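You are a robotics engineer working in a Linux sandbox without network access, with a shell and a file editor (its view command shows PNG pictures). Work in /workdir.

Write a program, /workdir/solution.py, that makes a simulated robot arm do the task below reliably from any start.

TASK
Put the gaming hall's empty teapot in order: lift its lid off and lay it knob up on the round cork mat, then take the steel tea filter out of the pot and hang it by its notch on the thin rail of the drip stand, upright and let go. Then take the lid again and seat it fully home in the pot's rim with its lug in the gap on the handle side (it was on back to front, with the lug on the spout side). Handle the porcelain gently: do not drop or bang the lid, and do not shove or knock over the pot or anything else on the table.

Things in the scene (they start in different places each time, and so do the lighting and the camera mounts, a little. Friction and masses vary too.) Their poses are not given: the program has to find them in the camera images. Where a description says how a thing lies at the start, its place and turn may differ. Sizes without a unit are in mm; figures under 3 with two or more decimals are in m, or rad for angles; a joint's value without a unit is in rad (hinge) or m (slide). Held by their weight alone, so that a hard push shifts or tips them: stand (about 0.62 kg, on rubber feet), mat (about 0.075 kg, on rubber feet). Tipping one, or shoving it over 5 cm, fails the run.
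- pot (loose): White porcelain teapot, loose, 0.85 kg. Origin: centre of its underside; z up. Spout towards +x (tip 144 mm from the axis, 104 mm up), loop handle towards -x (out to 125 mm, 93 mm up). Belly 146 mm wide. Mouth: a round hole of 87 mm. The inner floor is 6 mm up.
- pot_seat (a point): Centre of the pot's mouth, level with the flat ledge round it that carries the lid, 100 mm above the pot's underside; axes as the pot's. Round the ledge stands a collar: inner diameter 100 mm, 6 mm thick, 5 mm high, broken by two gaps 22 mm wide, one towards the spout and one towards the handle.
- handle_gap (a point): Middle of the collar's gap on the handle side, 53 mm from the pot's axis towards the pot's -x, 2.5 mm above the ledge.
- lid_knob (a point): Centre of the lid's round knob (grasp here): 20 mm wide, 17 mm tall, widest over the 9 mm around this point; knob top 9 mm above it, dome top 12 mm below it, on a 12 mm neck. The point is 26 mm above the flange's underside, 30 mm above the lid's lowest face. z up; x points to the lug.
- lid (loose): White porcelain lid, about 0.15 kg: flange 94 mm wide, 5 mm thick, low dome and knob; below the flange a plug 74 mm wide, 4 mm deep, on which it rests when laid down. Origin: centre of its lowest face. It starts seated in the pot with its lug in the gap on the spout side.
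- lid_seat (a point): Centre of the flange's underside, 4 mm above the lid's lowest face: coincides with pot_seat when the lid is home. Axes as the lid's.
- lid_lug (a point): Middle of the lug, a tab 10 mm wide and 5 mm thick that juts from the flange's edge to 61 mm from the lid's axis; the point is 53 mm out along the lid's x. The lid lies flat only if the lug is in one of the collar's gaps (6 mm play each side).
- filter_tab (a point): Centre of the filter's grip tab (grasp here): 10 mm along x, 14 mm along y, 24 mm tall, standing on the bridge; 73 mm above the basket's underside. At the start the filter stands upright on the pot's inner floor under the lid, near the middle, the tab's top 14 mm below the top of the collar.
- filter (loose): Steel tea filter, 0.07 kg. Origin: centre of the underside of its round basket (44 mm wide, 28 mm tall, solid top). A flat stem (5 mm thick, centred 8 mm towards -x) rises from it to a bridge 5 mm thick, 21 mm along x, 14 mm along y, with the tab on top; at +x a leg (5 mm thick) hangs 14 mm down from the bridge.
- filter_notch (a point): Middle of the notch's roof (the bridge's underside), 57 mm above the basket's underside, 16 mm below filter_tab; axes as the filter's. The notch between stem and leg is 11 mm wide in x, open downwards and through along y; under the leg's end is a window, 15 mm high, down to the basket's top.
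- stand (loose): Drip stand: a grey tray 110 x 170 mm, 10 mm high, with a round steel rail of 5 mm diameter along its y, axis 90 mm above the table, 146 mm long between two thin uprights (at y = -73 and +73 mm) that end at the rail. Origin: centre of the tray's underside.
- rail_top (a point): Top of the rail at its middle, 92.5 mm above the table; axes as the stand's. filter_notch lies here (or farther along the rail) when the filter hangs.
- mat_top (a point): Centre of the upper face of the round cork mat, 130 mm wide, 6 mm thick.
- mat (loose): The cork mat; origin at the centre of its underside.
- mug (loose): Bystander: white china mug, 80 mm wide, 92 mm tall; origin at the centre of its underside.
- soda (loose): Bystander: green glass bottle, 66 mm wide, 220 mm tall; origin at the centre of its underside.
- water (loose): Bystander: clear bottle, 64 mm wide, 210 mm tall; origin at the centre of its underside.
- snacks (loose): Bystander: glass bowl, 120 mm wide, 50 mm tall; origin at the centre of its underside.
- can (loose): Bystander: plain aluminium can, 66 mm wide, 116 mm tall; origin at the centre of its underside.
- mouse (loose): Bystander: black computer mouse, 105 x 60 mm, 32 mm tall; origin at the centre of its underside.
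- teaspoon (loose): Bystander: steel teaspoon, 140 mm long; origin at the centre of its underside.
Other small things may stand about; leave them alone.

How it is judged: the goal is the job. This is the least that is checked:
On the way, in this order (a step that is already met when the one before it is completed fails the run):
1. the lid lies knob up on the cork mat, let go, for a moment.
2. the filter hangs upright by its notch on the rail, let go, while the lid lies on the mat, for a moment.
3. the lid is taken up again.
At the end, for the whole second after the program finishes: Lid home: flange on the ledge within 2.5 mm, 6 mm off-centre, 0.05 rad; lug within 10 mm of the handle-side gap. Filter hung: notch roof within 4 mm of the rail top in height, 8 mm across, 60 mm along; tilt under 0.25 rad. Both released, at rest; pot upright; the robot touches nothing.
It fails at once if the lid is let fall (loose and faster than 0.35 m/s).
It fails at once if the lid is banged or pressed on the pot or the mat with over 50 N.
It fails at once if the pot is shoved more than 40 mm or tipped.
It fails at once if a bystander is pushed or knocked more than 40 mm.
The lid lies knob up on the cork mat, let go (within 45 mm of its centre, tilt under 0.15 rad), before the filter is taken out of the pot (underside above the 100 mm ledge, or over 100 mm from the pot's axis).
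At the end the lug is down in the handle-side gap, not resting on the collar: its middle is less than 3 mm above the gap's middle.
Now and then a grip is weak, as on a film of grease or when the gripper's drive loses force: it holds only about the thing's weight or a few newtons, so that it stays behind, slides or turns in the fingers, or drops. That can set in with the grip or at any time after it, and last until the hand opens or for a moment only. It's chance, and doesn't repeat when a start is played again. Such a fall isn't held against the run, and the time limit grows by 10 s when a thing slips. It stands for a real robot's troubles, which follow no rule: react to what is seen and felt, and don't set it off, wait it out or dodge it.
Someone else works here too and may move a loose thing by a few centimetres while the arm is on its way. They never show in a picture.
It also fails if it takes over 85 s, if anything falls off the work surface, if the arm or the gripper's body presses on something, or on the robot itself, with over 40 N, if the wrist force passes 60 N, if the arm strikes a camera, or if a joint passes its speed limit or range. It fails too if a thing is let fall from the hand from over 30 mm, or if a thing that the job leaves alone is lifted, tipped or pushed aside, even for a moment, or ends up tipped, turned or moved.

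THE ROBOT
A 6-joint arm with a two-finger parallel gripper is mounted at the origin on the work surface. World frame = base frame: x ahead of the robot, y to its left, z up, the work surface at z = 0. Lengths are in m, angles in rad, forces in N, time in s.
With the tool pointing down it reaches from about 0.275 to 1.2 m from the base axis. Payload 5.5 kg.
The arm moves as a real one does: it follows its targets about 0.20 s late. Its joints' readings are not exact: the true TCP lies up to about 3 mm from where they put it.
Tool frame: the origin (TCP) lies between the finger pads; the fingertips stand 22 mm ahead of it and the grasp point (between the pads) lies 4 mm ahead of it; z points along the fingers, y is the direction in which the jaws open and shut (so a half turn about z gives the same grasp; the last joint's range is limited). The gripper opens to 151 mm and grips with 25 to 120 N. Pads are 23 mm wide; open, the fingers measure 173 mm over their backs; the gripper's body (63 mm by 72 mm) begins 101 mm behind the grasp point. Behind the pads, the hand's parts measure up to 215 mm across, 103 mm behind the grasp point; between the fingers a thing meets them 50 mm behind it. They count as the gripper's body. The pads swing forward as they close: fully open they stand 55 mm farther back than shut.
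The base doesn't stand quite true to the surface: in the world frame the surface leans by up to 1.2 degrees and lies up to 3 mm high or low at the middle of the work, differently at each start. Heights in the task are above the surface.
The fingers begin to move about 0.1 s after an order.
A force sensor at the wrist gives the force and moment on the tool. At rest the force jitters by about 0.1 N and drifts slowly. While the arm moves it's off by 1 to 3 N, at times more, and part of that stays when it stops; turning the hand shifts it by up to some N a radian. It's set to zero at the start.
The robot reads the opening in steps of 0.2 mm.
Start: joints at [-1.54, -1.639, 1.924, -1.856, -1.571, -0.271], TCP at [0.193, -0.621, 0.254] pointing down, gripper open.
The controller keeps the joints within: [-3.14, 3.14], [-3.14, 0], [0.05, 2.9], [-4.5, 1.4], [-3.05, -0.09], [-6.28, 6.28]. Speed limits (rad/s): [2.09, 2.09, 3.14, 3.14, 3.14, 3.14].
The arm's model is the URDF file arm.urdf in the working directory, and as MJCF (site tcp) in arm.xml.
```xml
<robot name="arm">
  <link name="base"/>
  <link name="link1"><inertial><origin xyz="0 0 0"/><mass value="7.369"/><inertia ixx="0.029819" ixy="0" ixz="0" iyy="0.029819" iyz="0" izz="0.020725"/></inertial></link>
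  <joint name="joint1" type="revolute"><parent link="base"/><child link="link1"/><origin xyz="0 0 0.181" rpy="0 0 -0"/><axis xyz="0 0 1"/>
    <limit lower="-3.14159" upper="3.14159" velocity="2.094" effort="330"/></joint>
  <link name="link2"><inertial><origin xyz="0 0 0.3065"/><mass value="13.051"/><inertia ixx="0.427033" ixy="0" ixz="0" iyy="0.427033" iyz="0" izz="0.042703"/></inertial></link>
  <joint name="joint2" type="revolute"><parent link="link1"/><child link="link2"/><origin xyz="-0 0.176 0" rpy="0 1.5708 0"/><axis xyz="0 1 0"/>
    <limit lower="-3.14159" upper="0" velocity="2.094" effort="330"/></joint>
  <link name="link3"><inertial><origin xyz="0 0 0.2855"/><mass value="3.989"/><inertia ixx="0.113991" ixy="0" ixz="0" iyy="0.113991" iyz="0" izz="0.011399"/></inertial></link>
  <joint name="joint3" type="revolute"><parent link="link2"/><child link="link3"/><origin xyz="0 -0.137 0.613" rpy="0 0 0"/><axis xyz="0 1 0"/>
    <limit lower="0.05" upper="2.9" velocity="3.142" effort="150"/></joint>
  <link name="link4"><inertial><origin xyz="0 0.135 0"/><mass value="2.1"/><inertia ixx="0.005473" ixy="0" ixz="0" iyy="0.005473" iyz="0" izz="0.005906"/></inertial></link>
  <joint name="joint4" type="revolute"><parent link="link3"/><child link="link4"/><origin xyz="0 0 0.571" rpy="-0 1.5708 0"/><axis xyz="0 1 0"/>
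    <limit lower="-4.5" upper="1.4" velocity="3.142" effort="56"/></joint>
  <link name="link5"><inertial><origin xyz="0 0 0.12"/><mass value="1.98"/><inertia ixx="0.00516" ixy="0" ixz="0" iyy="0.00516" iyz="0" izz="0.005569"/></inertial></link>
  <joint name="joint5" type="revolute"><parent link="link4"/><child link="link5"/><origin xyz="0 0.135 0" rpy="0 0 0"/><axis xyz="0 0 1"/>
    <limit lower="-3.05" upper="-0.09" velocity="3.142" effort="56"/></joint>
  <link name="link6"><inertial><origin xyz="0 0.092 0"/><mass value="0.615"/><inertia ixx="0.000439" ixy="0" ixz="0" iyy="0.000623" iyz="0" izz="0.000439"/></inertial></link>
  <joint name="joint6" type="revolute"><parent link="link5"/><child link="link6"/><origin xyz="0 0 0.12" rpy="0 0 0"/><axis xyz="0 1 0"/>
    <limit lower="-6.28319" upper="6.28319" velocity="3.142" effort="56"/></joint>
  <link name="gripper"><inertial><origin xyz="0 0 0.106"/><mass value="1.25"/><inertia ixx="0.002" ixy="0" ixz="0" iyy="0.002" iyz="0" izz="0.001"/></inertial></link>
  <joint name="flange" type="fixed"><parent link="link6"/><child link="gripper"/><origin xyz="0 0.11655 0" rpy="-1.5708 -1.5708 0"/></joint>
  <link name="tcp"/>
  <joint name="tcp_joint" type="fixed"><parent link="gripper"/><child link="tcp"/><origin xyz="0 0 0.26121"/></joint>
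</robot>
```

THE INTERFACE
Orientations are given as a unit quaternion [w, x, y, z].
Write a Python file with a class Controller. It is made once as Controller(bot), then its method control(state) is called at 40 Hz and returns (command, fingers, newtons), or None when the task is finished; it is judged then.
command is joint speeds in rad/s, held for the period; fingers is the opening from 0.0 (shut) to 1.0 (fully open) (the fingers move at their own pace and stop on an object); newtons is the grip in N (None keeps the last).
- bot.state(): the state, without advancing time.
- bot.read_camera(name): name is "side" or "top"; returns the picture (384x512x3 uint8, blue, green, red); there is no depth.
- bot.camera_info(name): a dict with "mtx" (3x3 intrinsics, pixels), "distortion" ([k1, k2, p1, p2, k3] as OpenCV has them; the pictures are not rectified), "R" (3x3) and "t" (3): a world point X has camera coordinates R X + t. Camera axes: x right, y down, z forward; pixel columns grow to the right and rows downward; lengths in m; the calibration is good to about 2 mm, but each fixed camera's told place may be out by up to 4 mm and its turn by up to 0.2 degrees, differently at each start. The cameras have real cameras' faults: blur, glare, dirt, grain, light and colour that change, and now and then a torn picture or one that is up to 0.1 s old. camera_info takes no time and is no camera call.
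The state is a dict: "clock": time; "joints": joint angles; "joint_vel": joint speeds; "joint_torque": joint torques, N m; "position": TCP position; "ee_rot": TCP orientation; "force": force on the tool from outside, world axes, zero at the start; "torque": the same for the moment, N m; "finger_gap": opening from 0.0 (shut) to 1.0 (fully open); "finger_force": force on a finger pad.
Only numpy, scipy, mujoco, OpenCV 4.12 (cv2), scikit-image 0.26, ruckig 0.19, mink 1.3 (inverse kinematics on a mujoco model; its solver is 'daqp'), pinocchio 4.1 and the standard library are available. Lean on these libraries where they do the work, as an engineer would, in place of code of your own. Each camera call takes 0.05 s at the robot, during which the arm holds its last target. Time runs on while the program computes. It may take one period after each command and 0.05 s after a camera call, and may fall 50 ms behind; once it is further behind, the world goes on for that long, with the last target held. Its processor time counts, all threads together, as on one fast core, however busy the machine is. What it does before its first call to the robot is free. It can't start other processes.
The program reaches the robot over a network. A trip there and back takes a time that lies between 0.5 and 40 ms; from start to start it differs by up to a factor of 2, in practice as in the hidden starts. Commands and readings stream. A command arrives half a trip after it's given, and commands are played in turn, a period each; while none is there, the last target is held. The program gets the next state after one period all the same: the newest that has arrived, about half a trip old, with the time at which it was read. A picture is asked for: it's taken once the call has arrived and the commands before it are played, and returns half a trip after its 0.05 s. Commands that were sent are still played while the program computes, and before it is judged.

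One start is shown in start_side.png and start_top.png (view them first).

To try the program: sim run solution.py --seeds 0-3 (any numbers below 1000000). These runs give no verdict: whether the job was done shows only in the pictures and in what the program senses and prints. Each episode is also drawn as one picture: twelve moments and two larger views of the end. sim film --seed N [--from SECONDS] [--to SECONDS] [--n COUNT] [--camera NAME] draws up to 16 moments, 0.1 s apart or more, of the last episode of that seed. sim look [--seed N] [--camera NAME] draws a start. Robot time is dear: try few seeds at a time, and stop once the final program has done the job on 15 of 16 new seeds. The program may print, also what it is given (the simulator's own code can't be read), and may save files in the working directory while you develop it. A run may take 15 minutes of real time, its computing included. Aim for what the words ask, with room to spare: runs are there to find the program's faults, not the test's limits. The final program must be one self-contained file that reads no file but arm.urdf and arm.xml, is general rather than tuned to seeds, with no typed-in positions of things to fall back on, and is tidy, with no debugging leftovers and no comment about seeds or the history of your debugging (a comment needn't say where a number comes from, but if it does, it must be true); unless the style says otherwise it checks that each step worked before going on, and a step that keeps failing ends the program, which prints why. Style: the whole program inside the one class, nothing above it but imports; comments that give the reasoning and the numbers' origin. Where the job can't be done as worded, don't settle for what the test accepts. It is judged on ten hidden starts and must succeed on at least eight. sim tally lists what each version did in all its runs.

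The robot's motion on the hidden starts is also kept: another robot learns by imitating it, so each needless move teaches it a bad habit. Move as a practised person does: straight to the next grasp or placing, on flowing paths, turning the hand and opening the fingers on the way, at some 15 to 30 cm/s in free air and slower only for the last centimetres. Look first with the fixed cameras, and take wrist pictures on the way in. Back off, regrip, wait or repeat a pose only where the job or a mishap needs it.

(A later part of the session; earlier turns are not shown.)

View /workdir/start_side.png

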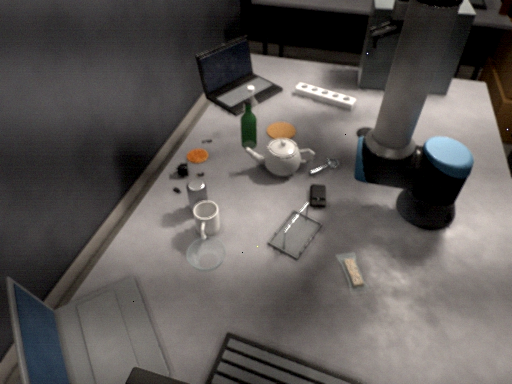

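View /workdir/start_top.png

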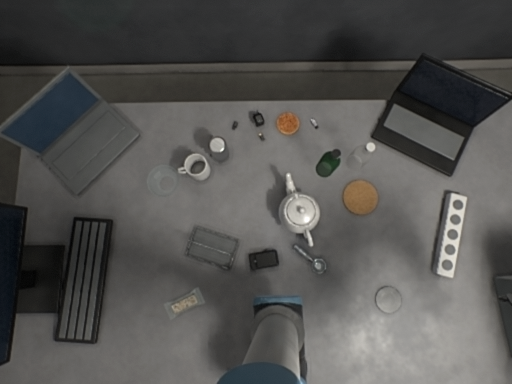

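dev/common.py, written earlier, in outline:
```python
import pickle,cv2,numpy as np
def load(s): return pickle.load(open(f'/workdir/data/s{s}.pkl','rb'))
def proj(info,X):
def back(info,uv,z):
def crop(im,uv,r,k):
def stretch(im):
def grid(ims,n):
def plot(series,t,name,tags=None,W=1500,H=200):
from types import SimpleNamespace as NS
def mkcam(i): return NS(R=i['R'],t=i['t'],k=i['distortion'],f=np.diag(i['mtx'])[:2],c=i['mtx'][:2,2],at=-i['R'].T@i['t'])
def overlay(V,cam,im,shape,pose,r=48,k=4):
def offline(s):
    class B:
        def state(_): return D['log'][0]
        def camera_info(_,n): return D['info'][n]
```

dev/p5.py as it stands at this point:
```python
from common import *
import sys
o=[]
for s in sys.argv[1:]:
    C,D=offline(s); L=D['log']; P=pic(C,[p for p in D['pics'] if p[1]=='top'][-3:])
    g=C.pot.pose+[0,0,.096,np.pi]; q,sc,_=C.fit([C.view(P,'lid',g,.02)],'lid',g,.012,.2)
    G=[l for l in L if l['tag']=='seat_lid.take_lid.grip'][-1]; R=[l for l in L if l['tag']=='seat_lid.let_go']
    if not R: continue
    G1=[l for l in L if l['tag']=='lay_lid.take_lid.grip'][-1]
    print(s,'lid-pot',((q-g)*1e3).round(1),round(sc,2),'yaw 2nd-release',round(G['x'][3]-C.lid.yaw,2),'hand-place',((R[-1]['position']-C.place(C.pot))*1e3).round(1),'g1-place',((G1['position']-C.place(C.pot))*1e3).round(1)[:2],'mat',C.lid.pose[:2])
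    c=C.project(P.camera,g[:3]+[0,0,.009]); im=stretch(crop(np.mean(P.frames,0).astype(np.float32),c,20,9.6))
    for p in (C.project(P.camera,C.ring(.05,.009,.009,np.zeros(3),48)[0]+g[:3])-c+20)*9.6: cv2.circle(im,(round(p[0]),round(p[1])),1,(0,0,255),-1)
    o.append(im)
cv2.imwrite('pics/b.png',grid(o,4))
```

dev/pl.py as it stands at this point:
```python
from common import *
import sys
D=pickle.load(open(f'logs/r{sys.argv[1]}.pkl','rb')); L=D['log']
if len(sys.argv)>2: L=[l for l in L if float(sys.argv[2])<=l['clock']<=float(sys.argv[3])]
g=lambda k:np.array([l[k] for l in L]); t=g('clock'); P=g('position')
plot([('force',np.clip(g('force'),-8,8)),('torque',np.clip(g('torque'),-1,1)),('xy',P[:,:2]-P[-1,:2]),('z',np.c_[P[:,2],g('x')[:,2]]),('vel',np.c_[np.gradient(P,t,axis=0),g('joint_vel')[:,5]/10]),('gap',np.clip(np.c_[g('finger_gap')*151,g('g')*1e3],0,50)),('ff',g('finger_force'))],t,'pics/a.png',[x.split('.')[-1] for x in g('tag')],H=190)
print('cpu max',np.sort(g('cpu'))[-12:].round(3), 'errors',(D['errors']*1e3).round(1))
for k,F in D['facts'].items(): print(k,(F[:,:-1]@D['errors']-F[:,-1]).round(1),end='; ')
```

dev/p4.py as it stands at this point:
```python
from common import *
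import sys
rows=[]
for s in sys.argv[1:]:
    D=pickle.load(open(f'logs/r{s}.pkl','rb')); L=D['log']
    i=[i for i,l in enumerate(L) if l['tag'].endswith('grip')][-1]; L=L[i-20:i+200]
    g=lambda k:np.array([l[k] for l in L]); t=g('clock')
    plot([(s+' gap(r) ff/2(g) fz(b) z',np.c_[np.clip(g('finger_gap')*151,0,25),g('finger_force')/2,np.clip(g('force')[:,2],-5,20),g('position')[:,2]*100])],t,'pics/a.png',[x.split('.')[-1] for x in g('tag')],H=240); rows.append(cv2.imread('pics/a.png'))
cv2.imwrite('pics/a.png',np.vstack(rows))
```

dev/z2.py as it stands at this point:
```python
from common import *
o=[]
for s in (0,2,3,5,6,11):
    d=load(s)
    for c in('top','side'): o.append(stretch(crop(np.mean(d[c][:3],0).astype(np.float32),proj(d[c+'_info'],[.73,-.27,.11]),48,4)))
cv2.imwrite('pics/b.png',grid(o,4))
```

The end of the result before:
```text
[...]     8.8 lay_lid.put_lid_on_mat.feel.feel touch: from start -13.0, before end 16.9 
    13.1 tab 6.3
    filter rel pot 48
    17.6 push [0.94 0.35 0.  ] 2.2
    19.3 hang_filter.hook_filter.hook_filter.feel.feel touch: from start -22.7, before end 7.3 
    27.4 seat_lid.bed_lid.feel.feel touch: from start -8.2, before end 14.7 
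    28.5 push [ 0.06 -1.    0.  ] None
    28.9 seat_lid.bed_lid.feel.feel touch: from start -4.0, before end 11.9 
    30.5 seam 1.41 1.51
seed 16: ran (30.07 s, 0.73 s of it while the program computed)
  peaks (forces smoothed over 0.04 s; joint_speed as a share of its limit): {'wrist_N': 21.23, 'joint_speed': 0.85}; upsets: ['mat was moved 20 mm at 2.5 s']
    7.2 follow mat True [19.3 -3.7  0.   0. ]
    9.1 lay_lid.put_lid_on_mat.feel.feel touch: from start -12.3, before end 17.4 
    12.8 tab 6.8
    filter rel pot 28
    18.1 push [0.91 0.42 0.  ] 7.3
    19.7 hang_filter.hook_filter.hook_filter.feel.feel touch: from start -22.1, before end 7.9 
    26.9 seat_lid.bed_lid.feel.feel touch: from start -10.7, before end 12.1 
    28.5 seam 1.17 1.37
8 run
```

```bash
cd /workdir; cat > dev/p4.py <<'E'
from common import *
import sys
rows=[]
for a in sys.argv[1:]:
    s,t0=a.split(':'); t0=float(t0)
    D=pickle.load(open(f'logs/r{s}.pkl','rb')); L=D['log']
    if t0<0: t0=max(L,key=lambda l:np.linalg.norm(l['force']))['clock']
    L=[l for l in L if abs(l['clock']-t0)<2]
    g=lambda k:np.array([l[k] for l in L]); t=g('clock'); z=g('position')[:,2]
    plot([(s+' gap(r) ff(g) fz(b) z',np.c_[np.clip(g('finger_gap')*151,0,45),g('finger_force'),g('force')[:,2],np.clip((z-z.min())*1000,0,45)])],t,'pics/a.png',[x.split('.')[-1] for x in g('tag')],H=240); rows.append(cv2.imread('pics/a.png'))
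cv2.imwrite('pics/a.png',np.vstack(rows))
E
python dev/p4.py 4:13.5 5:5.8 5:14.5 11:24.8 15:-1 12:-1
cat > dev/end.py <<'E'
from common import *
import sys
o=[]
for s in sys.argv[1:]:
    D=pickle.load(open(f'logs/r{s}.pkl','rb')); P=D['pics']; I=D['info']; T=D['things']
    tops=[p[3] for p in P if p[1]=='top']
    a=stretch(crop(np.mean(tops[-4:],0).astype(np.float32),proj(I['top'],T['pot']['pose'][:3]+[0,0,.1]),32,4)); cv2.putText(a,s,(4,20),0,.7,(0,255,255),2)
    sd=[p for p in P if p[1]=='side']; X=T['stand']['pose'][:3]+[0,0,.06]
    o+=[a,stretch(crop(sd[-1][3].astype(np.float32),proj(I['side'],X),28,256/56))]
cv2.imwrite('pics/b.png',grid(o,6))
E
python dev/end.py 4 5 11 12 13 14 15 16
```

View /workdir/pics/a.png

View /workdir/pics/b.png

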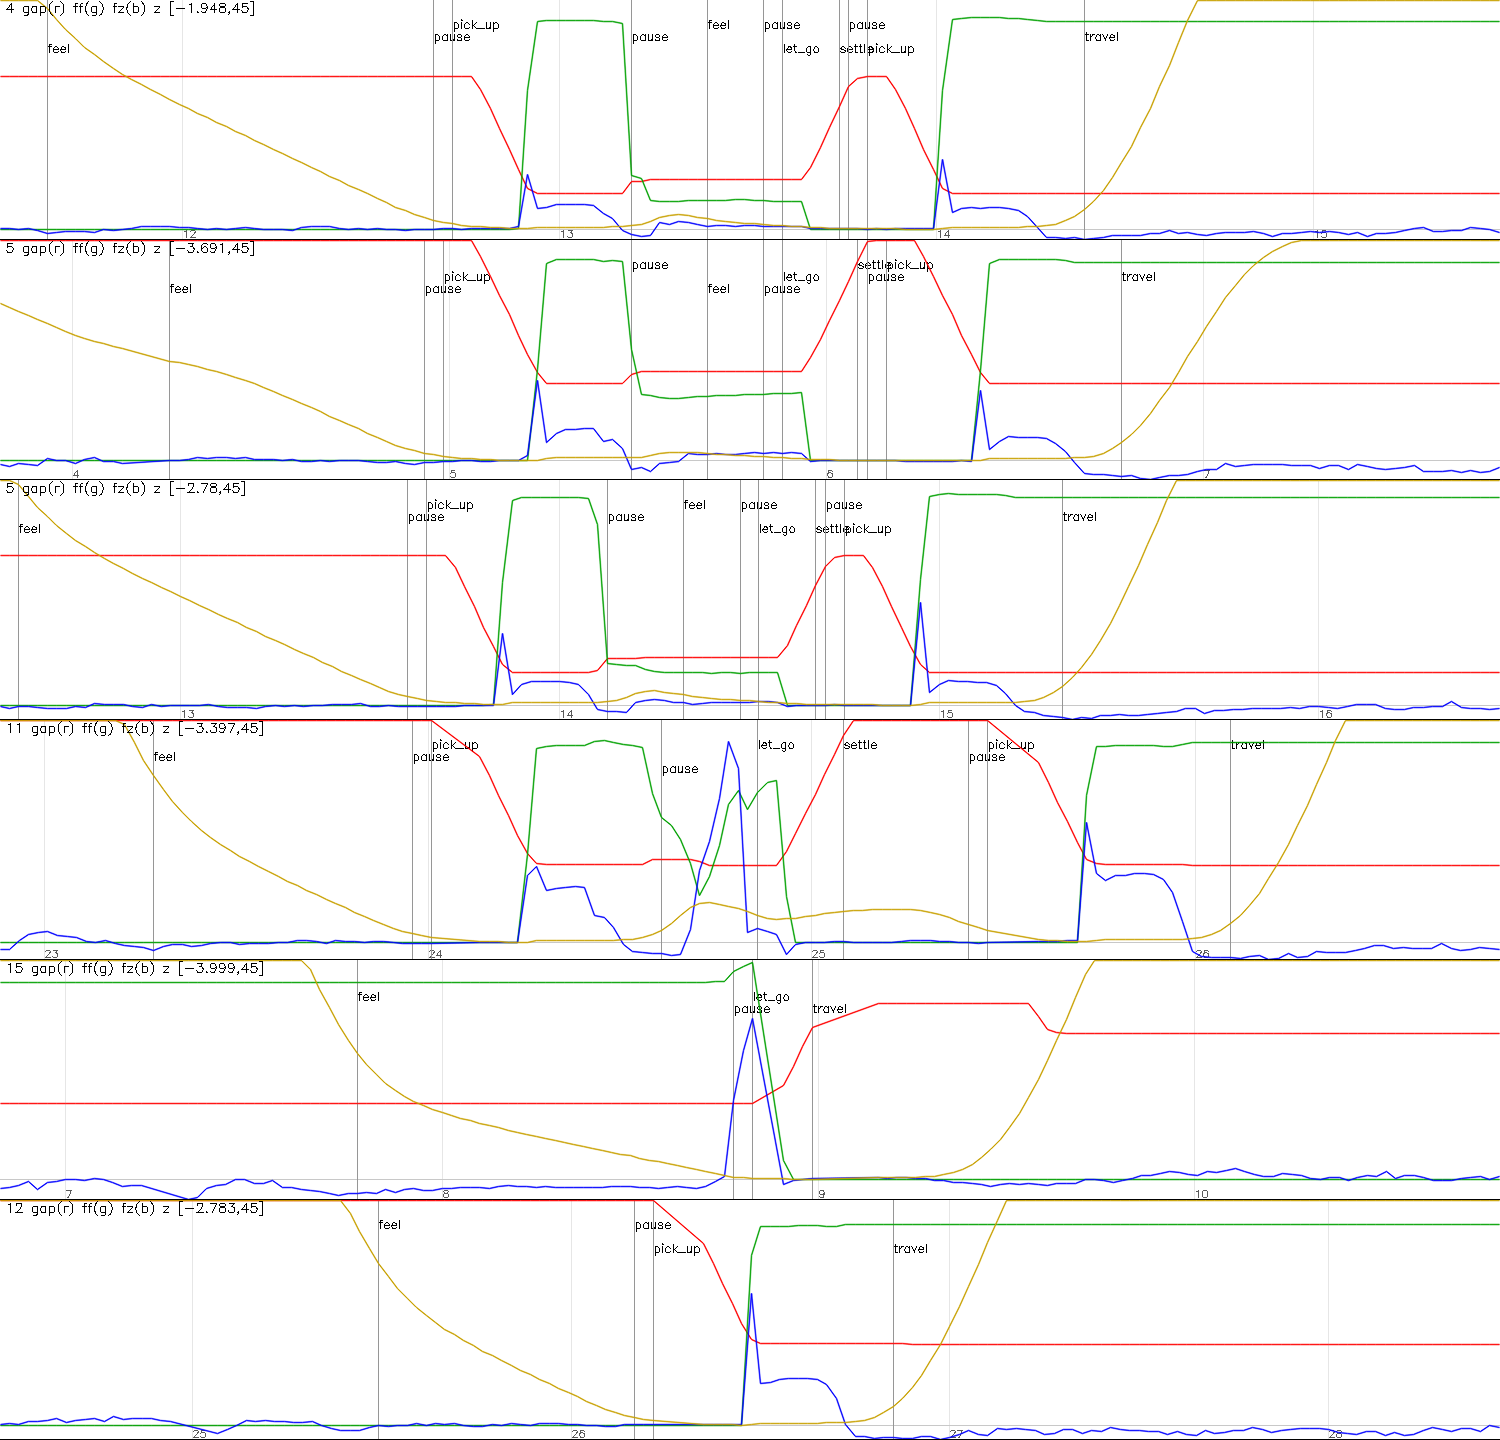

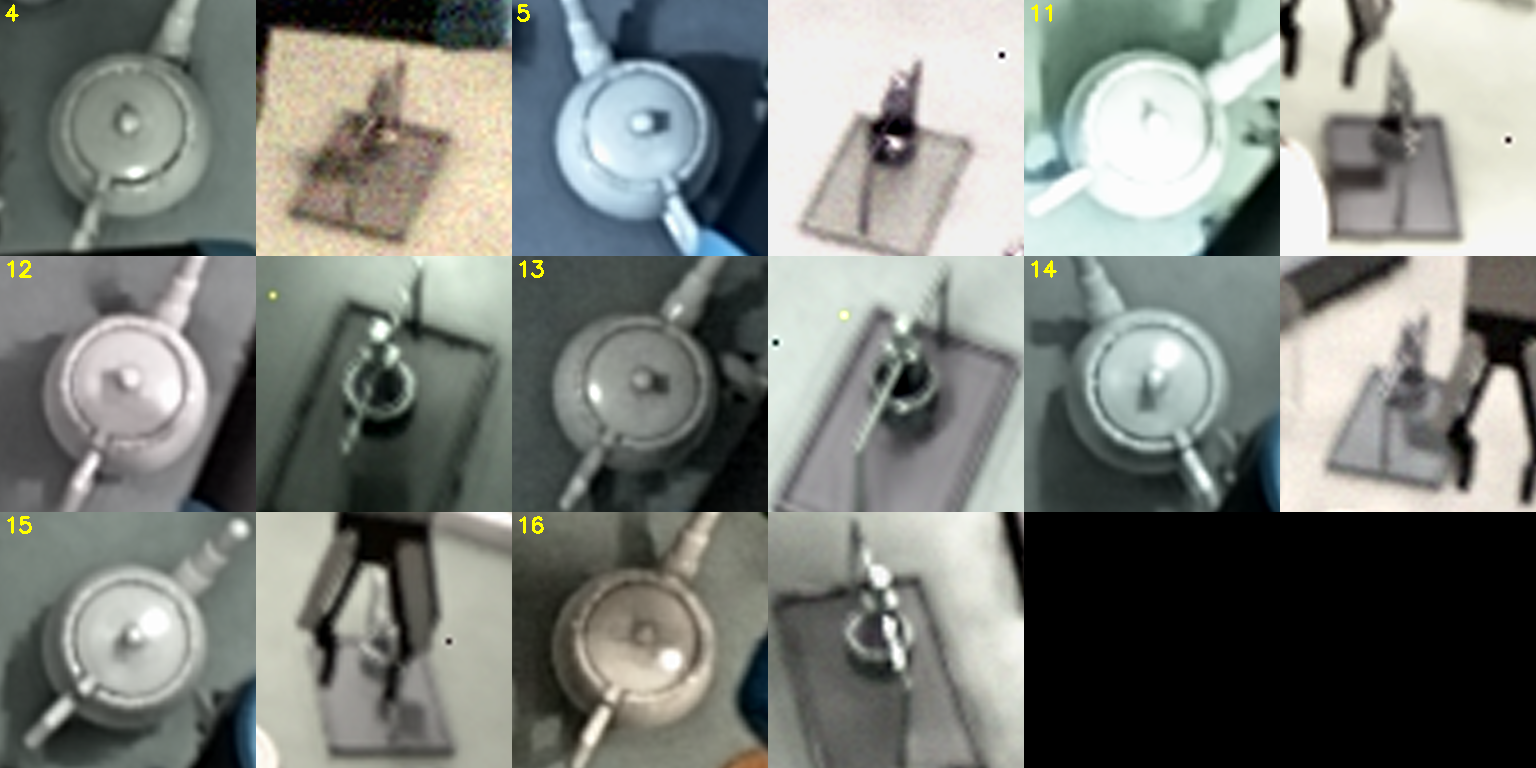

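```bash
cd /workdir; cat > dev/p5.py <<'E'
from common import *
import sys
for s in sys.argv[1:]:
    C,D=offline(s); L=D['log']; P=pic(C,[p for p in D['pics'] if p[1]=='top'][-4:])
    G=[l for l in L if l['tag'].startswith('seat_lid.take_lid')][-1]; R=[l for l in L if l['tag'].startswith('seat_lid.let_go')]
    q=C.fit([C.view(P,'seam',C.pot.pose,.01)],'seam',C.pot.pose,.004,0,(.0005,.0002))[0]
    p=C.fit([C.view(P,'pot',C.pot.pose,.01)],'pot',C.pot.pose,.004,.02,(.001,.0002))[0]
    G1=[l for l in L if l['tag'].startswith('lay_lid.take_lid')][-1]
    print(s,'seam-pot',((q-C.pot.pose)*1e3)[:2].round(1),'yaw2-rel',round(G['x'][3]-C.lid.hand[2],2),'rel',round(C.lid.hand[2],2),'hand-place',((R[-1]['position']-C.place(C.pot))*1e3).round(1)[:2],'g1-place',((G1['position']-C.place(C.pot))*1e3).round(1)[:2],'pot',C.pot.pose[:2],'mat',C.lid.pose[:2],'d',round(C.errors[18]*1e3,1))
E
python dev/p5.py 4 5 11 12 13 14 15 16; python dev/pl.py 13
```

View /workdir/pics/a.png

```text
4 seam-pot [1.5 0. ] yaw2-rel 0.0 rel 1.57 hand-place [3.2 0.8] g1-place [ 0.2 -0.1] pot [0.566 0.113] mat [0.525 0.425] d 0.4
5 seam-pot [-0.5  0.2] yaw2-rel 0.0 rel 1.57 hand-place [ 0. -0.] g1-place [0.2 2.8] pot [ 0.656 -0.011] mat [0.405 0.16 ] d 3.1
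11 seam-pot [0.2 0.2] yaw2-rel -0.0 rel 1.57 hand-place [ 0. -0.] g1-place [-1.1  0.9] pot [ 0.511 -0.095] mat [0.38  0.371] d 0.3
12 seam-pot [ 0.3 -0.2] yaw2-rel 0.0 rel 1.57 hand-place [ 0. -0.] g1-place [1.7 0.9] pot [0.66  0.043] mat [ 0.497 -0.272] d 1.2
13 seam-pot [0.8 0. ] yaw2-rel 0.0 rel 1.57 hand-place [ 0. -0.] g1-place [0.2 1.2] pot [ 0.59  -0.083] mat [ 0.357 -0.245] d 1.3
14 seam-pot [ 1.3 -0.3] yaw2-rel -0.0 rel 1.57 hand-place [ 0. -0.] g1-place [-0.9  3.6] pot [ 0.554 -0.017] mat [0.575 0.404] d 3.5
15 seam-pot [ 1.3 -2.3] yaw2-rel 0.0 rel 1.57 hand-place [ 0.2 -3.2] g1-place [-1.6  2.4] pot [ 0.519 -0.026] mat [0.369 0.331] d 3.8
16 seam-pot [ 1.2 -1. ] yaw2-rel -0.0 rel 1.57 hand-place [ 0. -0.] g1-place [ 3.3 -5.2] pot [ 0.623 -0.092] mat [ 0.475 -0.232] d -4.7
cpu max [0.008 0.009 0.012 0.013 0.027 0.033 0.037 0.039 0.041 0.041 0.078 0.67 ] errors [-1.2 -0.8 -0.1 -0.7  1.1  0.7  1.2  0.2  0.3 -0.1 -0.7  0.1 -0.  -0.3  0.  -0.2 -7.8 -6.2  1.3]
pot [-0.2  0.2]; mat [-0.1 -0.2]; stand [1.1 0.1]; taken [-0.1]; heights [-0.6]; laid side [0.3 0. ]; laid top [-0.1  0.1];
```

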